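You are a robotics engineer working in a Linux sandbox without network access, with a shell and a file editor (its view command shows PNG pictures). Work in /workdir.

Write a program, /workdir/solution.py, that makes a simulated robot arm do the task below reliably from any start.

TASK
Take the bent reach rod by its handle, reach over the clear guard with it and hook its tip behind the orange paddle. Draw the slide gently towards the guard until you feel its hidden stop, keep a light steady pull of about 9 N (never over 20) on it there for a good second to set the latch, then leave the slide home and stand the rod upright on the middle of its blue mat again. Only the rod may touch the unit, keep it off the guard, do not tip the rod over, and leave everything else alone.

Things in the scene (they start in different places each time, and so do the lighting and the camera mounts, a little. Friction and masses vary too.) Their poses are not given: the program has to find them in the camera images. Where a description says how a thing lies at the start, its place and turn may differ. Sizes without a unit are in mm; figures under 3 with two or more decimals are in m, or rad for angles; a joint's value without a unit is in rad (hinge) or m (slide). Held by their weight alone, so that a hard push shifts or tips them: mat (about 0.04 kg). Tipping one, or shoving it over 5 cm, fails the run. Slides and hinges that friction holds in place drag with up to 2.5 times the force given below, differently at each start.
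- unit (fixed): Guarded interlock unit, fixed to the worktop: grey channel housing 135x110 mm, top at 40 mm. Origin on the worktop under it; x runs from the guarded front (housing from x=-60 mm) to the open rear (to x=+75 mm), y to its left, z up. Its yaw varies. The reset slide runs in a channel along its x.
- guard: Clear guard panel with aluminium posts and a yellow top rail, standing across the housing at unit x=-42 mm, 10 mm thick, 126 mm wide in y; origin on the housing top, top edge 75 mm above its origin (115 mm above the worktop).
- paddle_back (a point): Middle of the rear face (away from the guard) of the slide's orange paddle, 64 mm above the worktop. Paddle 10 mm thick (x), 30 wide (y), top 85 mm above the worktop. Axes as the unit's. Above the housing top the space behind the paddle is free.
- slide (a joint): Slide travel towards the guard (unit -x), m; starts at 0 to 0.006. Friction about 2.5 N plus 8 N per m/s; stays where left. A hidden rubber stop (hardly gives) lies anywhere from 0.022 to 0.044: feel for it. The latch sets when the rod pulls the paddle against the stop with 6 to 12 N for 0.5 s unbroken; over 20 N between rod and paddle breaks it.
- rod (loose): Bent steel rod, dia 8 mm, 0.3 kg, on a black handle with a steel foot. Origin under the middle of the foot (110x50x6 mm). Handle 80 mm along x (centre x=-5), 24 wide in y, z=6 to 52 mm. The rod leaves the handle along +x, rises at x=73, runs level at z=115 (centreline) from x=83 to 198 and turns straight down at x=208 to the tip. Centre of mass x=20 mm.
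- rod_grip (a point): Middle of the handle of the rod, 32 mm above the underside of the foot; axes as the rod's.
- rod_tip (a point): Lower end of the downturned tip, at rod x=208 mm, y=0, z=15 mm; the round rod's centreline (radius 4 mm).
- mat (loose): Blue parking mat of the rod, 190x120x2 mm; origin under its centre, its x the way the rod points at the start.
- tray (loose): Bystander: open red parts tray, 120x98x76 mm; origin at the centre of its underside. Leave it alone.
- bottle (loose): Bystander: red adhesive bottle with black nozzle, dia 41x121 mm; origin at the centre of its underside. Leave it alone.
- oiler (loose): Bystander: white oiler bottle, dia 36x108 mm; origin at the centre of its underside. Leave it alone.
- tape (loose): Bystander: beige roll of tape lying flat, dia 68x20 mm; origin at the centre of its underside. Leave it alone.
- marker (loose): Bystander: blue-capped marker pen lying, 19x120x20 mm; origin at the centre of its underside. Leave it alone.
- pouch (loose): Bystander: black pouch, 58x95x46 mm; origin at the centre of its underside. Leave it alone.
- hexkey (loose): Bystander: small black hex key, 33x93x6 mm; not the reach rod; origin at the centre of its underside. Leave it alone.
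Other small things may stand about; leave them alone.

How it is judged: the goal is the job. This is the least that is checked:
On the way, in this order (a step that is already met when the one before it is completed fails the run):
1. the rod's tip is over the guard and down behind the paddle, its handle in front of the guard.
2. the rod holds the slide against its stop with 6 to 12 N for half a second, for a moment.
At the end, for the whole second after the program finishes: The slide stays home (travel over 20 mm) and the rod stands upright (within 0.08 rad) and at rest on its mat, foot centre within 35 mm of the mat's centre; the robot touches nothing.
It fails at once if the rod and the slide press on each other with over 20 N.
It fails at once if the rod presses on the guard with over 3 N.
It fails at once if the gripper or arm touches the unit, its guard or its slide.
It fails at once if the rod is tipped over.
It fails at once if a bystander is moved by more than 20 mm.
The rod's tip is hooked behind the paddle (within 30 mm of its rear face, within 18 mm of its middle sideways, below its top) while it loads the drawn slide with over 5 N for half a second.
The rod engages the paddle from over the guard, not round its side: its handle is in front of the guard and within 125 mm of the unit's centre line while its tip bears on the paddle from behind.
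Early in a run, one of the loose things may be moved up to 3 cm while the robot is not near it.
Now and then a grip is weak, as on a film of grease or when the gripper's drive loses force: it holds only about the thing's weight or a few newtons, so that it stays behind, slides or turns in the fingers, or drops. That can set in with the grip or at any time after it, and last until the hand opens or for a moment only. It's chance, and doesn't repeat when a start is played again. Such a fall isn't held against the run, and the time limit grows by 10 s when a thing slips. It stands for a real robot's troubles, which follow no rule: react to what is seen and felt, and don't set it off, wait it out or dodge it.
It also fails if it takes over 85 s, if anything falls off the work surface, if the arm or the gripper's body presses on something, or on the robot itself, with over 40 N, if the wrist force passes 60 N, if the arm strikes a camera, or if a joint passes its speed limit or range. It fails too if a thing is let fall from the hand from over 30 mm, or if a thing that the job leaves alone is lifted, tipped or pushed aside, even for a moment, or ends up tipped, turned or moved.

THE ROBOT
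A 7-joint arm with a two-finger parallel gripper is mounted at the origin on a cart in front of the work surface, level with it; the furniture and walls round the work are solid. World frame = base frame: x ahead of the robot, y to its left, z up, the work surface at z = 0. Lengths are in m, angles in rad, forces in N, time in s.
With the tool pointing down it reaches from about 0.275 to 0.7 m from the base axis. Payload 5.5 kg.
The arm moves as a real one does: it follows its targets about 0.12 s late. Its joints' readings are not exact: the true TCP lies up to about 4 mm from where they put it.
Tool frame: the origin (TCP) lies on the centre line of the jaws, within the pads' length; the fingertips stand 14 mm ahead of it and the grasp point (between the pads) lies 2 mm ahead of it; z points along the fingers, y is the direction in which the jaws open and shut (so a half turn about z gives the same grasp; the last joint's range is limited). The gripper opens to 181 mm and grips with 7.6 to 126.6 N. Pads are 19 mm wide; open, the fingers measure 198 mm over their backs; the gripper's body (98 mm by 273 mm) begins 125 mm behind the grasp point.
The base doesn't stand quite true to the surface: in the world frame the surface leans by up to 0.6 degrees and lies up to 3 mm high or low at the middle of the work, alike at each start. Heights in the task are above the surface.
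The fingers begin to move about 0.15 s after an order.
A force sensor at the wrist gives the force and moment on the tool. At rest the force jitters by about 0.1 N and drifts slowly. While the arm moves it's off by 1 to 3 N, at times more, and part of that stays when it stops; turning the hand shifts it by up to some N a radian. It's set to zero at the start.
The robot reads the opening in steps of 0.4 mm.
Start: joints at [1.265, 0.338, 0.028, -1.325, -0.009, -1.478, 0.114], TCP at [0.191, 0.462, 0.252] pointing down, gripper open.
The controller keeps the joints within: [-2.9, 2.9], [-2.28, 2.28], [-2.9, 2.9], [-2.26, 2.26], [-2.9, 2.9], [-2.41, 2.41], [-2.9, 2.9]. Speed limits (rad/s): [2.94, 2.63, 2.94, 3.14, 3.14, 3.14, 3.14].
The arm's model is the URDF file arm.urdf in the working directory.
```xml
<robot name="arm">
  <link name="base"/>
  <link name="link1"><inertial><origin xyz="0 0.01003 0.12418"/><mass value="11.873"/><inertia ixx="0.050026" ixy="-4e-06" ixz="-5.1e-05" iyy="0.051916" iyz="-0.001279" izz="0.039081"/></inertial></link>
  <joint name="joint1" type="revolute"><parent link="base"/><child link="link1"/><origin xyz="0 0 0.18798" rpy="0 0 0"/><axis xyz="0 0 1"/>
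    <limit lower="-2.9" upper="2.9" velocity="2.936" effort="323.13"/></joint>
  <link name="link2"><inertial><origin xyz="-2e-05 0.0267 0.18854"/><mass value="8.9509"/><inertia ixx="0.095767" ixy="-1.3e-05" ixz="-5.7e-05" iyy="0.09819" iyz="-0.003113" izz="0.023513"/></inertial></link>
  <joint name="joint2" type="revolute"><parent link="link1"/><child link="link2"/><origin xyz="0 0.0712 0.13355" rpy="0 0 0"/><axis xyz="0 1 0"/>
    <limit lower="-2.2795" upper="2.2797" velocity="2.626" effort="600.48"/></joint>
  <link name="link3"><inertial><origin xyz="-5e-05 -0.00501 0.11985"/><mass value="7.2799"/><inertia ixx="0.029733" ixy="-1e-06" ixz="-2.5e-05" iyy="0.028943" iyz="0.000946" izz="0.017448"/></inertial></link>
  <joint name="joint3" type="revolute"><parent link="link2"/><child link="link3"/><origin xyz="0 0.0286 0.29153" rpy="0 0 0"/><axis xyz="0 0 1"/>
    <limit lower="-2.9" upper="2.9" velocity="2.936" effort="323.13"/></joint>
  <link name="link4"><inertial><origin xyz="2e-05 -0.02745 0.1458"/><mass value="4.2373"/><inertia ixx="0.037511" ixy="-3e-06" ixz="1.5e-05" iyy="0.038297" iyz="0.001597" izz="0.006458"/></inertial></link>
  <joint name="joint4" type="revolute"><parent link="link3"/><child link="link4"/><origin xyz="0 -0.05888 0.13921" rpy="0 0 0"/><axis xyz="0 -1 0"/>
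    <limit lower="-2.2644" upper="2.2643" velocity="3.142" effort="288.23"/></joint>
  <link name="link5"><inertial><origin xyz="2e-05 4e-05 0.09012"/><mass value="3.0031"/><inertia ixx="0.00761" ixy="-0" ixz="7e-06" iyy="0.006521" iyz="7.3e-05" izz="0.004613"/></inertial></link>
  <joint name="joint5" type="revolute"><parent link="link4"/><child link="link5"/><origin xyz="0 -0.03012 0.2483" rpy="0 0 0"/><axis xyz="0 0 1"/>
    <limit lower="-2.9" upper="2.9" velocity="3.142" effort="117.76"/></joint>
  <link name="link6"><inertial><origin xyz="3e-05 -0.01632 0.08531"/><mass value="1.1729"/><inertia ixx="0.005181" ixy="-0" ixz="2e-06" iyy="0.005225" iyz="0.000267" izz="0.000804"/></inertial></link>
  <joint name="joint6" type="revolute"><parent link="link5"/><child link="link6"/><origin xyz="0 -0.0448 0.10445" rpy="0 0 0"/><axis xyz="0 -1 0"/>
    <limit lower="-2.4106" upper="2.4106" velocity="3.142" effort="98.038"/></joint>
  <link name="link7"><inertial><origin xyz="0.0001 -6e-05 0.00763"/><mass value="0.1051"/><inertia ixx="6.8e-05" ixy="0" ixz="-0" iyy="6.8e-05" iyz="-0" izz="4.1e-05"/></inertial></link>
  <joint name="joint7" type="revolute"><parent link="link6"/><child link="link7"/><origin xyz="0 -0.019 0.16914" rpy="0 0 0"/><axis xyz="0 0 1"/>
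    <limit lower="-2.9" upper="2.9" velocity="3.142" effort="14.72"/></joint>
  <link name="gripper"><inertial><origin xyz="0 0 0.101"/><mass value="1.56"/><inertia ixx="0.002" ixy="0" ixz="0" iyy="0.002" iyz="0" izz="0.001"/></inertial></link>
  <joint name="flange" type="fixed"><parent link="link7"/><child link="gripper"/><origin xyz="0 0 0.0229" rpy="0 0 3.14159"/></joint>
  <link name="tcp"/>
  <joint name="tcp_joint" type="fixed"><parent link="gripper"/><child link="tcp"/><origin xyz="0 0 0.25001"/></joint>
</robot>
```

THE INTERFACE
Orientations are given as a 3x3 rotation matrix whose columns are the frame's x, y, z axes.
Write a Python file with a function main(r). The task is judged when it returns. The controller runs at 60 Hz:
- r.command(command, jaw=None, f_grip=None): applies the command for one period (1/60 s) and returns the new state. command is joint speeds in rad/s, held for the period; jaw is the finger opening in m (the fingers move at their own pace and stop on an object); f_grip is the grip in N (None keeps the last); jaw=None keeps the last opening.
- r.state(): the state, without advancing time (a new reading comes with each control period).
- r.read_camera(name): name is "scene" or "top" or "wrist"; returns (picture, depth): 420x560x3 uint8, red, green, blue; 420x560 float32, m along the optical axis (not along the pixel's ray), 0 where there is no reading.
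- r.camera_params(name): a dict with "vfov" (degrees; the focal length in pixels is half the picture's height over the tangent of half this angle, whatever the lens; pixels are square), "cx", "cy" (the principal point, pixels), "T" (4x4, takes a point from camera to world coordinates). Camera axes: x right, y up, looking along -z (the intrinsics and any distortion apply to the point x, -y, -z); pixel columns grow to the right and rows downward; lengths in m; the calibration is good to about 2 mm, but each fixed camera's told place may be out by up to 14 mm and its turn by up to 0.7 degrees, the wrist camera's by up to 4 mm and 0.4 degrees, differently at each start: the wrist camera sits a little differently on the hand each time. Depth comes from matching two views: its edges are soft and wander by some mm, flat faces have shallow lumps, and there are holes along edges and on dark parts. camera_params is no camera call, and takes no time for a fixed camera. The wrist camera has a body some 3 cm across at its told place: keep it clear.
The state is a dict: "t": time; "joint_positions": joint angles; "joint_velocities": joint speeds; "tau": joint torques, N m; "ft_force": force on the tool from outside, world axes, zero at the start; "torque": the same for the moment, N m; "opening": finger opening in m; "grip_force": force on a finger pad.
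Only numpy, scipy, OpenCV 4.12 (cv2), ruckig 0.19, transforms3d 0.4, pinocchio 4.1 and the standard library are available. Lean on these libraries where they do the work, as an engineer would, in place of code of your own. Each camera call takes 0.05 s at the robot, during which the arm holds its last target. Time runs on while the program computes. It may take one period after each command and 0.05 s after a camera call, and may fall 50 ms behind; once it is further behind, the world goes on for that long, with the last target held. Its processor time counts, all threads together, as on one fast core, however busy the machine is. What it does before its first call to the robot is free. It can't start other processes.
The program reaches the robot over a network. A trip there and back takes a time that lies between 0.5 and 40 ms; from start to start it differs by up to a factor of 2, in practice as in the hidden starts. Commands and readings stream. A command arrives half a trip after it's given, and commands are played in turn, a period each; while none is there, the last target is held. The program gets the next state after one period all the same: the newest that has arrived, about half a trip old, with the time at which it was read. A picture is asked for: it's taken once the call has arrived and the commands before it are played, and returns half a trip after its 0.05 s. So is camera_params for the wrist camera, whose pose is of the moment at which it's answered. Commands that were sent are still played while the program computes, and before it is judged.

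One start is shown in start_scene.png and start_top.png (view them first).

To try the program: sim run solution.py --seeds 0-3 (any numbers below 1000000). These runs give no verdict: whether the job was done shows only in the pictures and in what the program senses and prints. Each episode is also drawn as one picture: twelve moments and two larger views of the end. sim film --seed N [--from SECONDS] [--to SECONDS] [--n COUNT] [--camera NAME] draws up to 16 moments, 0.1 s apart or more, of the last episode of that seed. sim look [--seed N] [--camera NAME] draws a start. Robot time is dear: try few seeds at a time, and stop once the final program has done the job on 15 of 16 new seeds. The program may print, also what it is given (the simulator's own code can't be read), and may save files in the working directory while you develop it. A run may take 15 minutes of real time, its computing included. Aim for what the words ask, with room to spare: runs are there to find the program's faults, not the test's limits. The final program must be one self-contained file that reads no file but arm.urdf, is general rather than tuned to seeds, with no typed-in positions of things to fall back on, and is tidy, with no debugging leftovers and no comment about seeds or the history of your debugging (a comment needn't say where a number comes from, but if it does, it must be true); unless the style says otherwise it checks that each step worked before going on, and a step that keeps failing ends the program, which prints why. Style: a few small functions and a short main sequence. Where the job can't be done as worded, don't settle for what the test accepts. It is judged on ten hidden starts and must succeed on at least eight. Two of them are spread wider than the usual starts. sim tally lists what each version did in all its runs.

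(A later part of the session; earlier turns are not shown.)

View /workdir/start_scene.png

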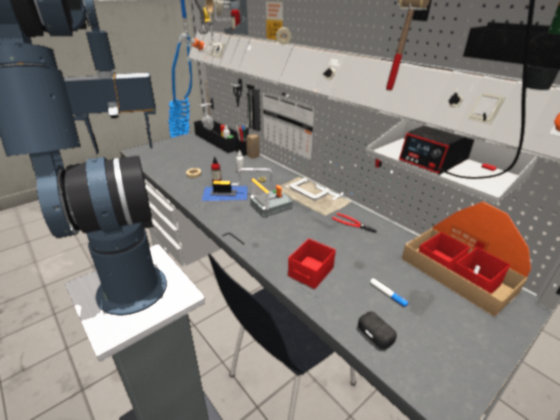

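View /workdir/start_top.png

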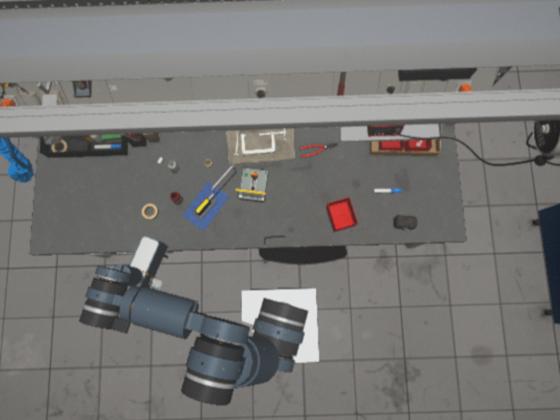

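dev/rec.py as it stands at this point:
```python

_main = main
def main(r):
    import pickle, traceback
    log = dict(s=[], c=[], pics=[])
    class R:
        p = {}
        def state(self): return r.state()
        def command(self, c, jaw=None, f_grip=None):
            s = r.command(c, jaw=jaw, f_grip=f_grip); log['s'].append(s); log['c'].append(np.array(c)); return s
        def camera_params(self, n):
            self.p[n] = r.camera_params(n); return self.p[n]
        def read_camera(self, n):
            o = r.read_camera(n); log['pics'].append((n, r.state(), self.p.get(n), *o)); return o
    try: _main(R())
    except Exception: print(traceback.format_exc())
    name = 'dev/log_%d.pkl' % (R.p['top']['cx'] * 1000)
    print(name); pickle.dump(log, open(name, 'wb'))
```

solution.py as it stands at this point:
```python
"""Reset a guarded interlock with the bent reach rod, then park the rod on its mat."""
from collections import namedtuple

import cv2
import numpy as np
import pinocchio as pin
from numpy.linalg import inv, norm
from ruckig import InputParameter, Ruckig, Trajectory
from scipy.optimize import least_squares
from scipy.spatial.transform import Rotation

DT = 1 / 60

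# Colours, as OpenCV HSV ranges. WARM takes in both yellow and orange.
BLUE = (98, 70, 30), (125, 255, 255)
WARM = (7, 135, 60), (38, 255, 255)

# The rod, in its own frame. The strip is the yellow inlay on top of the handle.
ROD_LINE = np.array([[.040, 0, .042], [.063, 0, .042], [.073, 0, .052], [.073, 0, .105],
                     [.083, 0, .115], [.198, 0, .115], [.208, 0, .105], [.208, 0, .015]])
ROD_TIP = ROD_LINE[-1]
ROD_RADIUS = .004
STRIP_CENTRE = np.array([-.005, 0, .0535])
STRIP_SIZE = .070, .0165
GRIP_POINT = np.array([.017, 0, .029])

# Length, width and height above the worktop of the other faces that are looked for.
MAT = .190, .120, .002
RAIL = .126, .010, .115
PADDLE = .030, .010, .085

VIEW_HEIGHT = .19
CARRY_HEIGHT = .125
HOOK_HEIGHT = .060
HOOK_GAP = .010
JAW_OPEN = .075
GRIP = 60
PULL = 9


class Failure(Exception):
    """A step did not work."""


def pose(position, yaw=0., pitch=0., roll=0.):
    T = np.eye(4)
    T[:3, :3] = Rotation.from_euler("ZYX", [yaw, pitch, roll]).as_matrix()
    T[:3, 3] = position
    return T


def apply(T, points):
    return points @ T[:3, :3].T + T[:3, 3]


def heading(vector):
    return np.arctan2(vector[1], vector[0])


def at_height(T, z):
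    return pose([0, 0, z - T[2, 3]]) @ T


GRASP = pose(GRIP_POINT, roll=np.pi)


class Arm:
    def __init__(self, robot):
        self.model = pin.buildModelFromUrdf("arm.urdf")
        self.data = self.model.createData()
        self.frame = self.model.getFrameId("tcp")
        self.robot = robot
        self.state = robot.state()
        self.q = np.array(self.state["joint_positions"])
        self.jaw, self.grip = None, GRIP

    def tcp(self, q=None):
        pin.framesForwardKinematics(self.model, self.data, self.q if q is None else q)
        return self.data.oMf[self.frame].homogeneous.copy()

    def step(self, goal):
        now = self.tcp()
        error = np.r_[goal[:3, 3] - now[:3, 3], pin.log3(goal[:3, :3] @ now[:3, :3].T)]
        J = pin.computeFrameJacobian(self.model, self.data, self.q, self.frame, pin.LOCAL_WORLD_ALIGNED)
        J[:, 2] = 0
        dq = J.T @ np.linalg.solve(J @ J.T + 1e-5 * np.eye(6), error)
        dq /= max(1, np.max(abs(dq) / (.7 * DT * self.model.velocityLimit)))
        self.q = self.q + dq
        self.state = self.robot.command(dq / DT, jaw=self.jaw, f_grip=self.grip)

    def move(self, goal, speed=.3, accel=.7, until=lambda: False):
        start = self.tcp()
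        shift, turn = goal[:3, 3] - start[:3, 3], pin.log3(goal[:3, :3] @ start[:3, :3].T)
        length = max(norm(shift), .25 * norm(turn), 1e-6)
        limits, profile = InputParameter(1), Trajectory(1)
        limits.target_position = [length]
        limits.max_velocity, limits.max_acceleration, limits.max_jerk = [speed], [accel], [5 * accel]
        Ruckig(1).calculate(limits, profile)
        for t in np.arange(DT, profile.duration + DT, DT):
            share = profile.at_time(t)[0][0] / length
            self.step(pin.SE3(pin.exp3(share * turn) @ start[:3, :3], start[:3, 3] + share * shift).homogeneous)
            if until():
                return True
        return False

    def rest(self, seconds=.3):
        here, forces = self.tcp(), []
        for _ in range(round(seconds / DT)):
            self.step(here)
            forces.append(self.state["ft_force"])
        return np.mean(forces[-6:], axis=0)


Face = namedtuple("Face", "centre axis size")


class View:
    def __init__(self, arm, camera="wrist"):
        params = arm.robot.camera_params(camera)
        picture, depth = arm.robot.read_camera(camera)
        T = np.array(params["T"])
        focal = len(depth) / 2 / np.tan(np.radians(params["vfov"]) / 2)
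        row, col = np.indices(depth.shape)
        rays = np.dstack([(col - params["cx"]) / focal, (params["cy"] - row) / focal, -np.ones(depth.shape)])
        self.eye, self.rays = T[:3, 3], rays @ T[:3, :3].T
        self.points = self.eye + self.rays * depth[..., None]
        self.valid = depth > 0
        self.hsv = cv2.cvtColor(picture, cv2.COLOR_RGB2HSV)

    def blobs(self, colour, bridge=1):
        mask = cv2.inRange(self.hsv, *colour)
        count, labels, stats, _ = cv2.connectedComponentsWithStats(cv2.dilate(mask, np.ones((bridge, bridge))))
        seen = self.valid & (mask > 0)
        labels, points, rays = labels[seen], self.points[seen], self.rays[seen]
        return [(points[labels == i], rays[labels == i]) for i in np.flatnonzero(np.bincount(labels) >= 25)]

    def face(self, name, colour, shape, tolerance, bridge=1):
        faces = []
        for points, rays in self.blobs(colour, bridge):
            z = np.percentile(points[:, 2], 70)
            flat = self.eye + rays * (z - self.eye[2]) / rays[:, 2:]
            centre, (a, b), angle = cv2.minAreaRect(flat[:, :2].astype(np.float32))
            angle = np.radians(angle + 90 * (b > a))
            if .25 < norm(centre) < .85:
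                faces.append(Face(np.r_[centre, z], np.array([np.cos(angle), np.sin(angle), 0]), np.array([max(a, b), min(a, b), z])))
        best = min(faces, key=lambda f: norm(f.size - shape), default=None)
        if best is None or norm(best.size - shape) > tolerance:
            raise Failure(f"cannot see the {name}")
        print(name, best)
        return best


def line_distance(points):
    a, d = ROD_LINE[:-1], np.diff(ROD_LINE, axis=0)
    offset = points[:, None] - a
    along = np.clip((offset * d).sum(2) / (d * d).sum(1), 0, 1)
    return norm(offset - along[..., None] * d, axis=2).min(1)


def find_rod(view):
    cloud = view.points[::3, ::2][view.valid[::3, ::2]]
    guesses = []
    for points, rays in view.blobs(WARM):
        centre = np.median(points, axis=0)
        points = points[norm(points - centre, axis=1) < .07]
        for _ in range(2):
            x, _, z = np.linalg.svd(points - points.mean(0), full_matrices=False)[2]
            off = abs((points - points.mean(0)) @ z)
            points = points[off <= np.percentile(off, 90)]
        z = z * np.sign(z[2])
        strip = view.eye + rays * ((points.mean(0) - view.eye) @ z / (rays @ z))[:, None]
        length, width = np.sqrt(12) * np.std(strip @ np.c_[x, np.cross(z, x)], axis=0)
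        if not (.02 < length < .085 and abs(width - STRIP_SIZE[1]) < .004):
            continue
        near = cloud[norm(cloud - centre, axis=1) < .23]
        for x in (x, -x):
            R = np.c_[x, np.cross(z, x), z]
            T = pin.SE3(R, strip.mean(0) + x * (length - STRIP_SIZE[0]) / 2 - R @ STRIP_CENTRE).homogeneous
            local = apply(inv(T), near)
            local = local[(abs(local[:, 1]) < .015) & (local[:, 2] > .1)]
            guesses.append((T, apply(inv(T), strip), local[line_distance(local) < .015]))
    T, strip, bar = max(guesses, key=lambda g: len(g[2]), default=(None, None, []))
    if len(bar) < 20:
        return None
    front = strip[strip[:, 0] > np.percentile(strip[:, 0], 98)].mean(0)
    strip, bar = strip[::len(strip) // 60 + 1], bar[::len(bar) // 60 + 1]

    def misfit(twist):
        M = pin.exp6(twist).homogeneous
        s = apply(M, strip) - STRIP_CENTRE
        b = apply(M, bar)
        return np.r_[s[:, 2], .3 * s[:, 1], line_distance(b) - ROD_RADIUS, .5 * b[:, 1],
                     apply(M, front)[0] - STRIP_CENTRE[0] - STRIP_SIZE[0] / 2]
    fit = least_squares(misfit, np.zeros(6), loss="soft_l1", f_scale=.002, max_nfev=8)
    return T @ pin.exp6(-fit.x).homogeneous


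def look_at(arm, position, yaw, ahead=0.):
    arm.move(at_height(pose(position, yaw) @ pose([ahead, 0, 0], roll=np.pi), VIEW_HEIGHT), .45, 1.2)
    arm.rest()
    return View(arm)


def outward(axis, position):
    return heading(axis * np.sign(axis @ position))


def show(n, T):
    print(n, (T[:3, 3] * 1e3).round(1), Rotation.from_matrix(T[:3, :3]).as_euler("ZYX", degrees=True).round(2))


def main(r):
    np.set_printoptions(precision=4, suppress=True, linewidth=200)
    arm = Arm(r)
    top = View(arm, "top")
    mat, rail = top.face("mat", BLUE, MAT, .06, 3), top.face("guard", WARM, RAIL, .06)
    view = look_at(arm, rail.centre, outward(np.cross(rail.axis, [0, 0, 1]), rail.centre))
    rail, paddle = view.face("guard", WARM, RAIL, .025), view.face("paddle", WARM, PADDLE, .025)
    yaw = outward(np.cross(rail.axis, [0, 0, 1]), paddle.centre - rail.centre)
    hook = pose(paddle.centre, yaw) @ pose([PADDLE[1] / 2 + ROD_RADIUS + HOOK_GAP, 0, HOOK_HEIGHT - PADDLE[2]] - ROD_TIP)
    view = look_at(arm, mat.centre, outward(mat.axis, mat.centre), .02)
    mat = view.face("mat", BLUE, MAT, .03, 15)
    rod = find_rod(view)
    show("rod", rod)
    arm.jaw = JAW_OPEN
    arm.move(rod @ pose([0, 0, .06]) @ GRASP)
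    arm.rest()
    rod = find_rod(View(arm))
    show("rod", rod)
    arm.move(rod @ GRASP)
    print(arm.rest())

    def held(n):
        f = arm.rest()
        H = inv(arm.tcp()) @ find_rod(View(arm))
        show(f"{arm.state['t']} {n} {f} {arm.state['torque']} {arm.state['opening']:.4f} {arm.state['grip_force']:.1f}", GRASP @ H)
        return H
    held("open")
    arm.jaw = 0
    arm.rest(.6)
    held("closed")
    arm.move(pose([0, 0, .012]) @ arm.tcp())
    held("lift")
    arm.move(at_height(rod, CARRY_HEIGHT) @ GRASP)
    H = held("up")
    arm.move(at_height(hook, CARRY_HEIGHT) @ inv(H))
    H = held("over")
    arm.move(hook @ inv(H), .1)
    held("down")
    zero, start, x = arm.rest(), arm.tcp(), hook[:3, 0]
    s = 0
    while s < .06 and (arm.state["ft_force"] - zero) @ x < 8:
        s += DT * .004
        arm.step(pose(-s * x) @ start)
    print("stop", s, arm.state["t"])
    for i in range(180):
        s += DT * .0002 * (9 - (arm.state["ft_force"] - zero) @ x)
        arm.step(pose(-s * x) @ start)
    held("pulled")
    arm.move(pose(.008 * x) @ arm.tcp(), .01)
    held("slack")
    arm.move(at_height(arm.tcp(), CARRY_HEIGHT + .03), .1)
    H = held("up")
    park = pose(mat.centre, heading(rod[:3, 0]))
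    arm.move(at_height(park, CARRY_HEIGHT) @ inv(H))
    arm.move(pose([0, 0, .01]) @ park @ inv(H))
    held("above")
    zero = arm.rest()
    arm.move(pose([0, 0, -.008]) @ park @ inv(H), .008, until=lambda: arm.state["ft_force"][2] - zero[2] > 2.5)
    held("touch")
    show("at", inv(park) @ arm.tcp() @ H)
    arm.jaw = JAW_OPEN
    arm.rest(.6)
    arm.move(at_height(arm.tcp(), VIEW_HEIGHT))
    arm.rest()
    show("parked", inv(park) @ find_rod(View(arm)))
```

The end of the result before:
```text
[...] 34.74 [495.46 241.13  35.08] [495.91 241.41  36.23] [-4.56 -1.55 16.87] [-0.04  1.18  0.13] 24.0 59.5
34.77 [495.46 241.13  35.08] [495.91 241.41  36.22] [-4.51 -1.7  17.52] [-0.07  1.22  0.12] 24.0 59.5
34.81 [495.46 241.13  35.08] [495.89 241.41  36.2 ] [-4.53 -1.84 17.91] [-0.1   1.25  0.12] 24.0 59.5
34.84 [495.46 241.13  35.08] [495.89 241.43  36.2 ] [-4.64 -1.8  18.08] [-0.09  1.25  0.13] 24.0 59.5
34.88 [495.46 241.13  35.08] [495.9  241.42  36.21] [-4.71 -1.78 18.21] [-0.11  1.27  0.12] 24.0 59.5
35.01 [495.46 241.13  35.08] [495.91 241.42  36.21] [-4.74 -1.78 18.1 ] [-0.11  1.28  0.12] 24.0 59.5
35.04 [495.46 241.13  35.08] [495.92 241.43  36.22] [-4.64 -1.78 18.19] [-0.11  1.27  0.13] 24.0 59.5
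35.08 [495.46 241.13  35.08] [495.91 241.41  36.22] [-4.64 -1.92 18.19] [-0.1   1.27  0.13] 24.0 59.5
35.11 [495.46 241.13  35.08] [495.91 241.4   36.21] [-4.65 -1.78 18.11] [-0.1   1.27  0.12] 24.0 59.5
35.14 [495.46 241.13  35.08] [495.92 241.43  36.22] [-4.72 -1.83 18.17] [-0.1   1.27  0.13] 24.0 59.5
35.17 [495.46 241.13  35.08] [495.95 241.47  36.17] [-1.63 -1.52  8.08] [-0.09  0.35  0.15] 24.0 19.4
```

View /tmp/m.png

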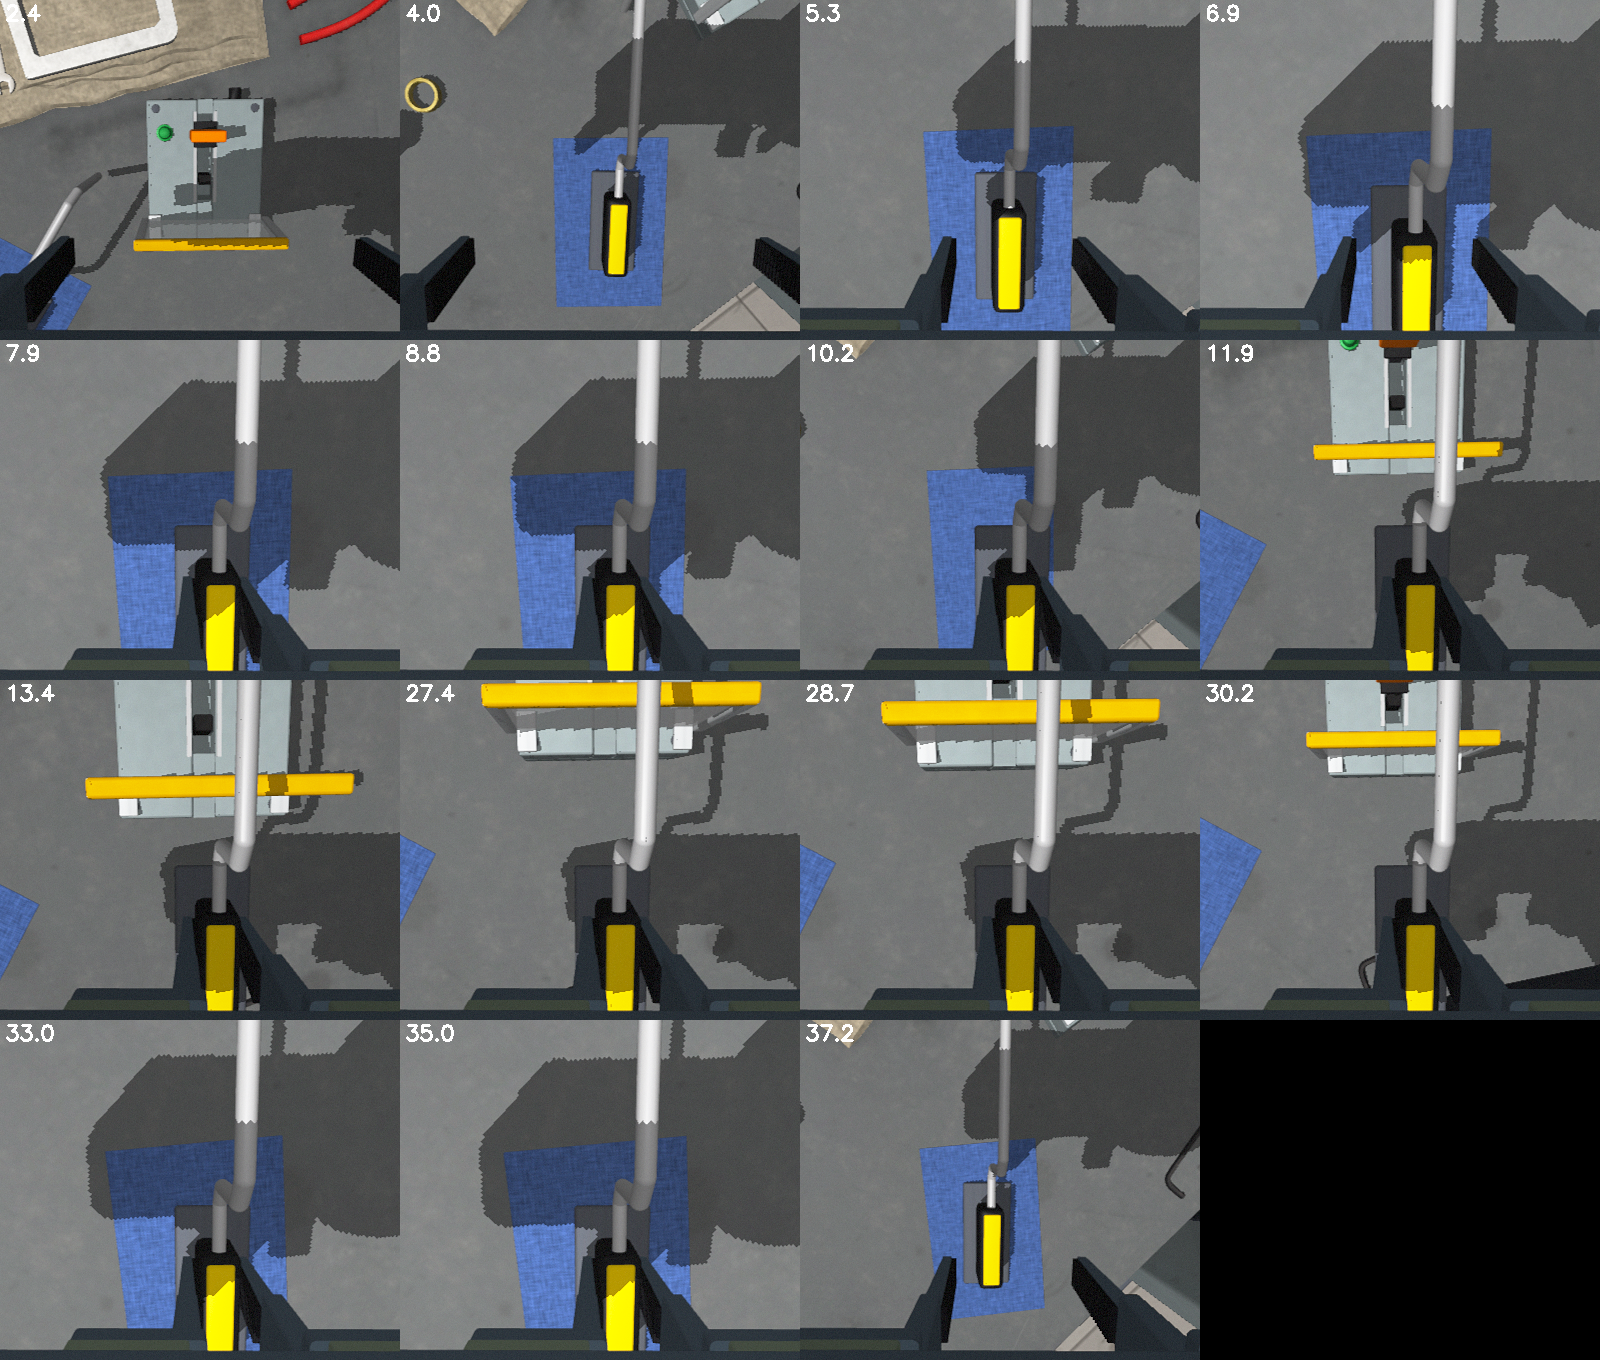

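```bash
cd /workdir; cat > solution.py <<'E'
"""Reset a guarded interlock with the bent reach rod, then park the rod on its mat.

The top camera finds the unit and the mat roughly. The wrist camera measures them and the rod,
and watches the rod in the fingers. The slide is drawn under force control. A rod that slips
is set down on the nearest support and gripped afresh.
"""
from dataclasses import dataclass

import cv2
import numpy as np
import pinocchio as pin
from numpy.linalg import inv, norm
from ruckig import InputParameter, Ruckig, Trajectory
from scipy.optimize import least_squares
from scipy.spatial.transform import Rotation

DT = 1 / 60
TRIES = 4

# Colours, as OpenCV HSV ranges. WARM takes in both yellow and orange.
BLUE = (100, 70, 30), (125, 255, 255)
WARM = (7, 135, 60), (38, 255, 255)

# The rod, in its own frame. The strip is the yellow inlay on top of the handle.
ROD_LINE = np.array([[.040, 0, .042], [.063, 0, .042], [.073, 0, .052], [.073, 0, .105],
                     [.083, 0, .115], [.198, 0, .115], [.208, 0, .105], [.208, 0, .015]])
ROD_RADIUS = .004
ROD_TIP = ROD_LINE[-1]
ROD_ENDS = np.array([[-.055, 0, 0], [.055, 0, 0], ROD_TIP])  # heel, toe and tip
STRIP_CENTRE = np.array([-.005, 0, .0535])
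STRIP_LENGTH, STRIP_WIDTH = .070, .0165
GRIP_POINT = np.array([.020, 0, .028])  # on the handle, in line with the centre of mass

# Level faces that are looked for: length, width and height above the worktop.
MAT = .190, .120, .002
RAIL = .126, .010, .115
PADDLE = .030, .010, .085
HOUSING_TOP = .040
LEAST_DRAW, MOST_DRAW = .016, .044  # from where the slide starts to its stop

VIEW_HEIGHT = .19     # TCP, while looking
CARRY_HEIGHT = .125   # rod's foot, while carrying: the tip clears the guard
HOOK_HEIGHT = .060    # rod's tip, while pulling
HOOK_GAP = .010       # between tip and paddle, as the tip goes down
JAW_OPEN, JAW_EMPTY = .075, .016
FIRM_GRIP, LOOSE_GRIP = 60, 15
PULL = 9
BUMP = 15             # a change of wrist force that stops any move


class Failure(Exception):
    """A step did not work."""


# ---------------------------------------------------------------- geometry

def pose(position, yaw=0., pitch=0., roll=0.):
    T = np.eye(4)
    T[:3, :3] = Rotation.from_euler("ZYX", [yaw, pitch, roll]).as_matrix()
    T[:3, 3] = position
    return T


def hand_pose(position, yaw, pitch=0.):
    return pose(position, yaw, pitch, np.pi)


def angles(T):
    """Yaw, pitch and roll of a pose."""
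    return Rotation.from_matrix(T[:3, :3]).as_euler("ZYX")


def apply(T, points):
    return points @ T[:3, :3].T + T[:3, 3]


def raised(T, by):
    return pose([0, 0, by]) @ T


def at_height(T, z):
    return raised(T, z - T[2, 3])


def apart(A, B):
    """Distance between two poses as seen from above."""
    return norm(A[:2, 3] - B[:2, 3])


def facing(T, direction):
    """T, given a half turn if its x axis points against the direction."""
    return T if T[:3, 0] @ direction > 0 else T @ pose([0, 0, 0], np.pi)


# ---------------------------------------------------------------- motion

class Arm:
    """Cartesian control of the TCP, and the record of what the hand holds."""

    def __init__(self, robot):
        self.model = pin.buildModelFromUrdf("arm.urdf")
        self.data = self.model.createData()
        self.frame = self.model.getFrameId("tcp")
        self.robot = robot
        self.state = robot.state()
        self.q = np.array(self.state["joint_positions"])
        self.jaw, self.grip = None, FIRM_GRIP
        self.held = None  # the rod's pose in the tool frame, while it is gripped

    def tcp(self):
        """The commanded pose of the TCP."""
        pin.framesForwardKinematics(self.model, self.data, self.q)
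        return self.data.oMf[self.frame].homogeneous.copy()

    def step(self, goal):
        """Command a nearby TCP pose for one period."""
        now = self.tcp()
        error = np.r_[goal[:3, 3] - now[:3, 3], pin.log3(goal[:3, :3] @ now[:3, :3].T)]
        J = pin.computeFrameJacobian(self.model, self.data, self.q, self.frame, pin.LOCAL_WORLD_ALIGNED)
        J[:, 2] = 0  # the spare joint stays still, which keeps the elbow up
        dq = J.T @ np.linalg.solve(J @ J.T + 1e-5 * np.eye(6), error)
        dq /= max(1, np.max(abs(dq) / (.7 * DT * self.model.velocityLimit)))
        if np.any(abs(self.q + dq) > self.model.upperPositionLimit - .03):
            raise Failure("a joint is at the end of its range")
        self.q = self.q + dq
        self.state = self.robot.command(dq / DT, jaw=self.jaw, f_grip=self.grip)
        if self.held is not None and self.state["opening"] < JAW_EMPTY:
            self.held = None
            raise Failure("the rod has left the fingers")

    def move(self, goal, speed=.25, accel=.6, touch=None):
        """Move in a straight line. Stop and return True if the upward force grows by `touch`."""
        start, zero = self.tcp(), self.state["ft_force"]
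        shift, turn = goal[:3, 3] - start[:3, 3], pin.log3(goal[:3, :3] @ start[:3, :3].T)
        length = max(norm(shift), .25 * norm(turn), 1e-6)
        limits, profile = InputParameter(1), Trajectory(1)
        limits.target_position = [length]
        limits.max_velocity, limits.max_acceleration, limits.max_jerk = [speed], [accel], [5 * accel]
        Ruckig(1).calculate(limits, profile)
        for t in np.arange(DT, profile.duration + DT, DT):
            share = profile.at_time(t)[0][0] / length
            self.step(pin.SE3(pin.exp3(share * turn) @ start[:3, :3], start[:3, 3] + share * shift).homogeneous)
            force = self.state["ft_force"] - zero
            if touch and force[2] > touch:
                return True
            if norm(force) > BUMP and norm(self.state["ft_force"]) > norm(zero):
                raise Failure("the hand or the rod has met something")
        return False

    def rest(self, seconds=.3):
        """Stand still; return the settled wrist force."""
        here, forces = self.tcp(), []
        for _ in range(round(seconds / DT)):
            self.step(here)
            forces.append(self.state["ft_force"])
        return np.mean(forces[-6:], axis=0)


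# ---------------------------------------------------------------- vision

class View:
    """One picture, with each pixel's colour, viewing ray and point in the world."""

    def __init__(self, arm, camera="wrist"):
        params = arm.robot.camera_params(camera)
        picture, depth = arm.robot.read_camera(camera)
        T = np.array(params["T"])
        focal = len(depth) / 2 / np.tan(np.radians(params["vfov"]) / 2)
        row, col = np.indices(depth.shape)
        rays = np.dstack([(col - params["cx"]) / focal, (params["cy"] - row) / focal, -np.ones(depth.shape)])
        self.eye, self.rays = T[:3, 3], rays @ T[:3, :3].T
        self.points = self.eye + self.rays * depth[..., None]
        self.valid = depth > 0
        self.hsv = cv2.cvtColor(picture, cv2.COLOR_RGB2HSV)

    def blobs(self, colour, ceiling=np.inf, bridge=1):
        """Points and rays of each patch of a colour; gaps under `bridge` pixels do not split one."""
        mask = cv2.inRange(self.hsv, *colour)
        mask[self.valid & (self.points[..., 2] > ceiling)] = 0
        labels = cv2.connectedComponents(cv2.dilate(mask, np.ones((bridge, bridge))))[1]
        seen = self.valid & (mask > 0)
        labels, points, rays = labels[seen], self.points[seen], self.rays[seen]
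        return [(points[labels == i], rays[labels == i]) for i in np.flatnonzero(np.bincount(labels) >= 20)]

    def on_plane(self, rays, point, normal):
        return self.eye + rays * ((point - self.eye) @ normal / (rays @ normal))[:, None]


def find_face(view, name, colour, shape, tolerance=.025, bridge=1):
    """Pose of the level rectangle that best matches a shape, x along its length."""
    faces = []
    for points, rays in view.blobs(colour, shape[2] + .05, bridge):
        z = np.percentile(points[:, 2], 70)
        flat = view.on_plane(rays, [0, 0, z], [0, 0, 1])
        centre, (a, b), angle = cv2.minAreaRect(flat[:, :2].astype(np.float32))
        misfit = norm(np.subtract([max(a, b), min(a, b), z], shape))
        if misfit < tolerance and .25 < norm(centre) < .85:
            faces.append((misfit, pose([*centre, z], np.radians(angle + 90 * (b > a)))))
    if not faces:
        raise Failure(f"cannot see the {name}")
    return min(faces, key=lambda face: face[0])[1]


def rod_distance(points):
    """Distance of points in the rod's frame from its centreline."""
    starts, spans = ROD_LINE[:-1], np.diff(ROD_LINE, axis=0)
    offsets = points[:, None] - starts
    along = np.clip((offsets * spans).sum(2) / (spans * spans).sum(1), 0, 1)
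    return norm(offsets - along[..., None] * spans, axis=2).min(1)


def rod_guesses(view):
    """For each patch shaped like the strip, either way round: a rod pose, strip points, bar points."""
    cloud = view.points[::3, ::2][view.valid[::3, ::2]]
    for points, rays in view.blobs(WARM):
        if len(points) < 200:
            continue
        normal = np.array([0, 0, 1])
        for _ in range(3):
            off = abs((points - np.median(points, axis=0)) @ normal)
            inner = points[off <= np.percentile(off, 85)]
            axis, side, normal = np.linalg.svd(inner - inner.mean(0), full_matrices=False)[2]
        strip = view.on_plane(rays, inner.mean(0), normal)
        length, width = np.sqrt(12) * np.std(strip @ np.c_[axis, side], axis=0)
        if not .02 < length < STRIP_LENGTH + .015 or abs(width - STRIP_WIDTH) > .004:
            continue
        z = normal * np.sign(normal[2])
        for x in axis, -axis:
            yaw, pitch, roll = angles(np.c_[x, np.cross(z, x), z])
            roll *= abs(roll) > .15  # the strip is too narrow to tell a smaller lean
            centre = strip.mean(0) + x * (length - STRIP_LENGTH) / 2  # the hand may hide its rear
            T = pose(centre, yaw, pitch, roll) @ pose(-STRIP_CENTRE)
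            bar = apply(inv(T), cloud)
            bar = bar[(abs(bar[:, 1]) < .015) & (bar[:, 2] > .1)]
            yield T, apply(inv(T), strip), bar[rod_distance(bar) < .015]


def find_rod(view):
    """The rod's pose, fitted to its strip and its level bar; None if it is not in the view."""
    T, strip, bar = max(rod_guesses(view), key=lambda guess: len(guess[2]), default=(None, [], []))
    if len(bar) < 20:
        return None
    front = strip[strip[:, 0] >= np.percentile(strip[:, 0], 98)].mean(0)
    strip, bar = strip[::len(strip) // 150 + 1], bar[::len(bar) // 150 + 1]

    def misfit(change):
        back = inv(pose(change[:3], *change[3:]))
        s, b = apply(back, strip) - STRIP_CENTRE, apply(back, bar)
        return np.r_[s[:, 2], rod_distance(b) - ROD_RADIUS, 10 * s[:, 1].mean(), 10 * b[:, 1].mean(),
                     10 * (apply(back, front)[0] - STRIP_CENTRE[0] - STRIP_LENGTH / 2)]

    change = least_squares(misfit, np.zeros(5), loss="soft_l1", f_scale=.002, max_nfev=10).x
    return T @ pose(change[:3], *change[3:])


def look_at(arm, target):
    """A wrist view from above a pose, with the hand turned as it is."""
    arm.move(at_height(hand_pose(apply(target, GRIP_POINT), angles(target)[0]), VIEW_HEIGHT), .45, 1.2)
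    arm.rest()
    return View(arm)


@dataclass
class Scene:
    guard: np.ndarray   # middle of the top rail, axes as the unit's
    paddle: np.ndarray  # middle of the paddle's top as first seen, axes as the unit's
    mat: np.ndarray     # where the rod is to stand
    rod: np.ndarray     # where the rod was last known to be

    def hooked(self):
        """The rod's pose with its tip down behind the paddle."""
        return self.paddle @ pose([PADDLE[1] / 2 + ROD_RADIUS + HOOK_GAP, 0, HOOK_HEIGHT - PADDLE[2]] - ROD_TIP)

    def propped(self):
        """The rod's pose with its heel on the worktop and its tip on the housing, beside the channel."""
        pitch = (ROD_TIP[2] - HOUSING_TOP) / np.ptp(ROD_ENDS[:, 0])
        return self.hooked() @ pose(ROD_TIP + [0, -.028, HOUSING_TOP - HOOK_HEIGHT], 0, pitch) @ pose(-ROD_TIP)

    def drawn(self, rod):
        """How far the tip of a rod at this pose has drawn the paddle."""
        return PADDLE[1] / 2 + ROD_RADIUS - apply(inv(self.paddle) @ rod, ROD_TIP)[0]


def survey(arm):
    """Find the unit, the mat and the rod: roughly from the top, then closely from the wrist."""
    across = pose([0, 0, 0], np.pi / 2)
    view = View(arm, "top")
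    mat = find_face(view, "mat", BLUE, MAT, .07, bridge=3)
    guard = find_face(view, "guard", WARM, RAIL, .06) @ across

    view = look_at(arm, facing(guard, guard[:3, 3]))
    guard = find_face(view, "guard", WARM, RAIL) @ across
    paddle = find_face(view, "paddle", WARM, PADDLE)[:3, 3]
    guard = facing(guard, paddle - guard[:3, 3])

    mat, rod = inspect_mat(arm, facing(mat, mat[:3, 3]))
    return Scene(guard, pose(paddle, angles(guard)[0]), pose(mat[:3, 3], angles(rod)[0]), rod)


def inspect_mat(arm, mat):
    """The poses of the mat and of the rod that stands on it."""
    view = look_at(arm, mat)
    rod = find_rod(view)
    if rod is None:
        raise Failure("cannot see the rod on its mat")
    return find_face(view, "mat", BLUE, MAT, .04, bridge=17), rod


# ---------------------------------------------------------------- handling the rod

def rod_in_hand(arm):
    """The rod's pose in the tool frame as the wrist camera sees it now, or None."""
    arm.rest(.2)
    rod = find_rod(View(arm))
    return None if rod is None else inv(arm.tcp()) @ rod


def check_grip(arm):
    """Check that the rod still sits in the fingers as it did when they closed."""
    held = rod_in_hand(arm)
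    if held is None:
        raise Failure("cannot see the rod in the fingers")
    slip = norm(apply(held, ROD_ENDS) - apply(arm.held, ROD_ENDS), axis=1).max()
    if slip > .007:
        raise Failure(f"the rod has slipped {1000 * slip:.0f} mm in the fingers")


def search_rod(arm, scene):
    for place in scene.rod, scene.propped(), scene.mat:
        rod = find_rod(look_at(arm, place))
        if rod is not None:
            return rod
    raise Failure("cannot find the rod standing anywhere")


def pick_up(arm, scene):
    """Grip the handle, and try the grip with a short lift."""
    scene.rod = search_rod(arm, scene)
    grasp = hand_pose(apply(scene.rod, GRIP_POINT), *angles(scene.rod)[:2])
    arm.jaw, arm.grip = JAW_OPEN, FIRM_GRIP
    arm.move(raised(grasp, .06), .35, 1.)
    seen = rod_in_hand(arm)
    if seen is None or apart(arm.tcp() @ seen, scene.rod) > .006:
        raise Failure("the rod is no longer where it was seen")
    arm.move(grasp, .12)
    arm.jaw = 0
    arm.rest(.6)
    if abs(arm.state["opening"] - .024) > .006:
        raise Failure("the fingers have not closed on the handle")
    arm.held = rod_in_hand(arm)
    if arm.held is None:
        raise Failure("cannot see the rod in the fingers")
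    arm.move(raised(grasp, .015))
    check_grip(arm)


def carry(arm, rod):
    """Lift the rod straight up, then bring it above the given pose."""
    goal = at_height(rod, CARRY_HEIGHT) @ inv(arm.held)
    for waypoint in at_height(arm.tcp(), goal[2, 3]), goal:
        arm.move(waypoint)
        check_grip(arm)


def set_down(arm, rod):
    """Lower the rod into a resting pose. A loose grip lets it swivel onto its supports."""
    goal = hand_pose(apply(rod, inv(arm.held)[:3, 3]), angles(rod)[0])
    sag = np.max((apply(rod, ROD_ENDS) - apply(goal @ arm.held, ROD_ENDS))[:, 2])
    z = max(arm.tcp()[2, 3], goal[2, 3] + sag + .012)
    for waypoint in at_height(arm.tcp(), z), at_height(goal, z), raised(goal, sag + .005):
        arm.move(waypoint)
    arm.grip = LOOSE_GRIP
    arm.rest()
    arm.move(raised(goal, .005), .03)
    if not arm.move(raised(goal, -.012), .004, touch=4):
        raise Failure("no support is felt under the rod")


def release(arm, scene):
    """Open the fingers and rise clear of the rod."""
    scene.rod = arm.tcp() @ inv(hand_pose(GRIP_POINT, 0))
    arm.held, arm.jaw = None, JAW_OPEN
    arm.rest(.6)
    arm.move(at_height(arm.tcp(), VIEW_HEIGHT), .3, 1.)


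def recover(arm, scene):
    """After a failed step, leave the rod on the nearest support with the hand open above it."""
    try:
        if arm.held is not None:
            seen = rod_in_hand(arm)
            arm.held = arm.held if seen is None else seen
            set_down(arm, min(scene.mat, scene.propped(), key=lambda rod: apart(rod, arm.tcp())))
    except Failure as reason:
        print(f"while setting the rod down: {reason}")
    release(arm, scene)


# ---------------------------------------------------------------- the job

def draw_slide(arm, scene):
    """Draw until the pull has stood at PULL for 1.5 s; return the wrist force at that pull.

    The speed falls with the force still lacking, so the pull builds up gently from below.
    """
    axis, zero = scene.paddle[:3, 0], arm.rest()
    goal, steady, checked = arm.tcp(), [], 0.
    deadline = arm.state["t"] + 30
    while len(steady) * DT < 1.5:
        lacking = PULL - (arm.state["ft_force"] - zero) @ axis
        steady = steady + [arm.state["ft_force"]] if abs(lacking) < 1.2 else []
        drawn = scene.drawn(goal @ arm.held)
        if drawn > MOST_DRAW + .012 or arm.state["t"] > deadline:
            raise Failure("the stop is not felt")
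        if drawn > checked + .005 and not steady:
            check_grip(arm)
            checked = drawn
        gain, limit = (.003, .012) if drawn < LEAST_DRAW - .006 else (.001, .005)
        goal = pose(-axis * DT * np.clip(gain * lacking, -limit, limit)) @ goal
        arm.step(goal)
    if drawn < LEAST_DRAW - .004:
        raise Failure("the slide has stuck short of its stop")
    return np.mean(steady, axis=0)


def set_latch(arm, scene):
    pick_up(arm, scene)
    carry(arm, scene.hooked())
    if arm.move(scene.hooked() @ inv(arm.held), .08, touch=4):
        raise Failure("the tip has met something on its way down")
    check_grip(arm)
    taut = draw_slide(arm, scene)
    axis = scene.paddle[:3, 0]
    arm.move(pose(.008 * axis) @ arm.tcp(), .015)
    pull = (taut - arm.rest()) @ axis  # against a fresh zero, in case the sensor has drifted
    if abs(pull - PULL) > 2:
        raise Failure(f"the pull on the stop was {pull:.1f} N")
    print(f"held the slide against its stop with {pull:.1f} N")


def park(arm, scene):
    if arm.held is None:
        pick_up(arm, scene)
    check_grip(arm)
    carry(arm, scene.mat)
    set_down(arm, scene.mat)
    release(arm, scene)
    mat, scene.rod = inspect_mat(arm, scene.mat)
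    scene.mat[:3, 3] = mat[:3, 3]
    offset, lean = apart(scene.rod, mat), norm(angles(scene.rod)[1:])
    if offset > .015 or lean > .05:
        raise Failure(f"the rod stands {1000 * offset:.0f} mm off the mat's centre and leans {lean:.2f} rad")
    print(f"parked the rod {1000 * offset:.0f} mm from the mat's centre")


def check_slide(arm, scene):
    paddle = find_face(look_at(arm, scene.guard @ pose([-.04, 0, 0])), "paddle", WARM, PADDLE)
    drawn = apart(paddle, scene.paddle)
    if drawn < LEAST_DRAW - .002:
        raise Failure(f"the slide has moved only {1000 * drawn:.0f} mm")
    print(f"the slide is home, {1000 * drawn:.0f} mm from where it started")


def attempt(step, arm, scene):
    for _ in range(TRIES):
        try:
            return step(arm, scene)
        except Failure as reason:
            print(f"{step.__name__} at {arm.state['t']:.1f} s: {reason}")
            recover(arm, scene)
    raise Failure(f"{step.__name__} has failed {TRIES} times")


def main(r):
    arm = Arm(r)
    try:
        scene = survey(arm)
        attempt(set_latch, arm, scene)
        attempt(park, arm, scene)
        check_slide(arm, scene)
    except Failure as reason:
        print(f"stopped: {reason}")
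E
cat > dev/rec.py <<'E'

_main, _rih = main, rod_in_hand
_seen = []
def rod_in_hand(arm):
    h = _rih(arm)
    if h is not None and arm.held is not None:
        _seen.append('%.0f:%.1f' % (arm.state['t'], 1e3 * norm(apply(h, ROD_ENDS) - apply(arm.held, ROD_ENDS), axis=1).max()))
    return h
def inject(s, jaw, grip): return jaw, grip
def main(r):
    import pickle, traceback
    log = dict(s=[], c=[], pics=[])
    class R:
        p = {}
        def state(self): return r.state()
        def command(self, c, jaw=None, f_grip=None):
            if log['s']: jaw, f_grip = inject(log['s'][-1], jaw, f_grip)
            s = r.command(c, jaw=jaw, f_grip=f_grip); log['s'].append(s); log['c'].append(np.array(c)); return s
        def camera_params(self, n):
            self.p[n] = r.camera_params(n); return self.p[n]
        def read_camera(self, n):
            o = r.read_camera(n); log['pics'].append((n, r.state(), self.p.get(n), *o)); return o
    try: _main(R())
    except Exception: print(traceback.format_exc())
    print('in-hand shift', *_seen)
    name = 'dev/log_%d.pkl' % (abs(R.p['top']['T'][0][3]) * 1e6)
    print(name); pickle.dump(log, open(name, 'wb'))
E
cat solution.py dev/rec.py > dev/t.py; sim run dev/t.py --seeds 3-6
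```

```text
seed 3: ran (42.85 s, 0.06 s of it while the program computed)
  peaks (forces smoothed over 0.04 s; joint_speed as a share of its limit): {'wrist_N': 9.88, 'joint_speed': 0.38}
  printed:
    held the slide against its stop with 8.8 N
    parked the rod 0 mm from the mat's centre
    the slide is home, 38 mm from where it started
    in-hand shift 9:2.3 11:3.7 14:3.8 15:2.1 17:1.1 18:6.4 19:1.1 21:2.5 22:2.7 24:2.9 25:1.5 29:3.7 31:1.1 33:3.3
    dev/log_132838.pkl
seed 4: ran (35.74 s, 0.06 s of it while the program computed)
  peaks (forces smoothed over 0.04 s; joint_speed as a share of its limit): {'wrist_N': 10.5, 'joint_speed': 0.35}
  printed:
    held the slide against its stop with 9.0 N
    parked the rod 1 mm from the mat's centre
    the slide is home, 29 mm from where it started
    in-hand shift 9:1.7 10:1.3 12:2.1 13:0.7 15:3.2 16:1.6 17:3.8 18:1.4 20:0.8 21:2.6 24:1.3 25:1.3 27:2.0
    dev/log_129334.pkl
seed 5: ran (38.82 s, 0.06 s of it while the program computed)
  peaks (forces smoothed over 0.04 s; joint_speed as a share of its limit): {'wrist_N': 11.31, 'joint_speed': 0.34}
  printed:
    held the slide against its stop with 9.7 N
    parked the rod 1 mm from the mat's centre
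    the slide is home, 40 mm from where it started
    in-hand shift 8:1.4 9:1.8 11:1.8 13:2.3 14:1.4 15:1.7 17:1.1 18:2.5 20:2.3 21:2.6 23:1.1 24:1.1 27:0.5 28:2.3 30:2.2
    dev/log_106037.pkl
seed 6: ran (33.86 s, 0.1 s of it while the program computed)
  peaks (forces smoothed over 0.04 s; joint_speed as a share of its limit): {'wrist_N': 10.1, 'joint_speed': 0.34}
  printed:
    held the slide against its stop with 9.1 N
    parked the rod 2 mm from the mat's centre
    the slide is home, 18 mm from where it started
    in-hand shift 8:2.1 10:1.2 12:2.5 13:2.7 15:4.1 16:2.7 18:1.5 21:2.2 23:2.0 25:2.0
    dev/log_110233.pkl
seed 3 drawn, picture: /workdir/pics/film_10_3.png
seed 4 drawn, picture: /workdir/pics/film_10_4.png
seed 5 drawn, picture: /workdir/pics/film_10_5.png
seed 6 drawn, picture: /workdir/pics/film_10_6.png
4 run
```

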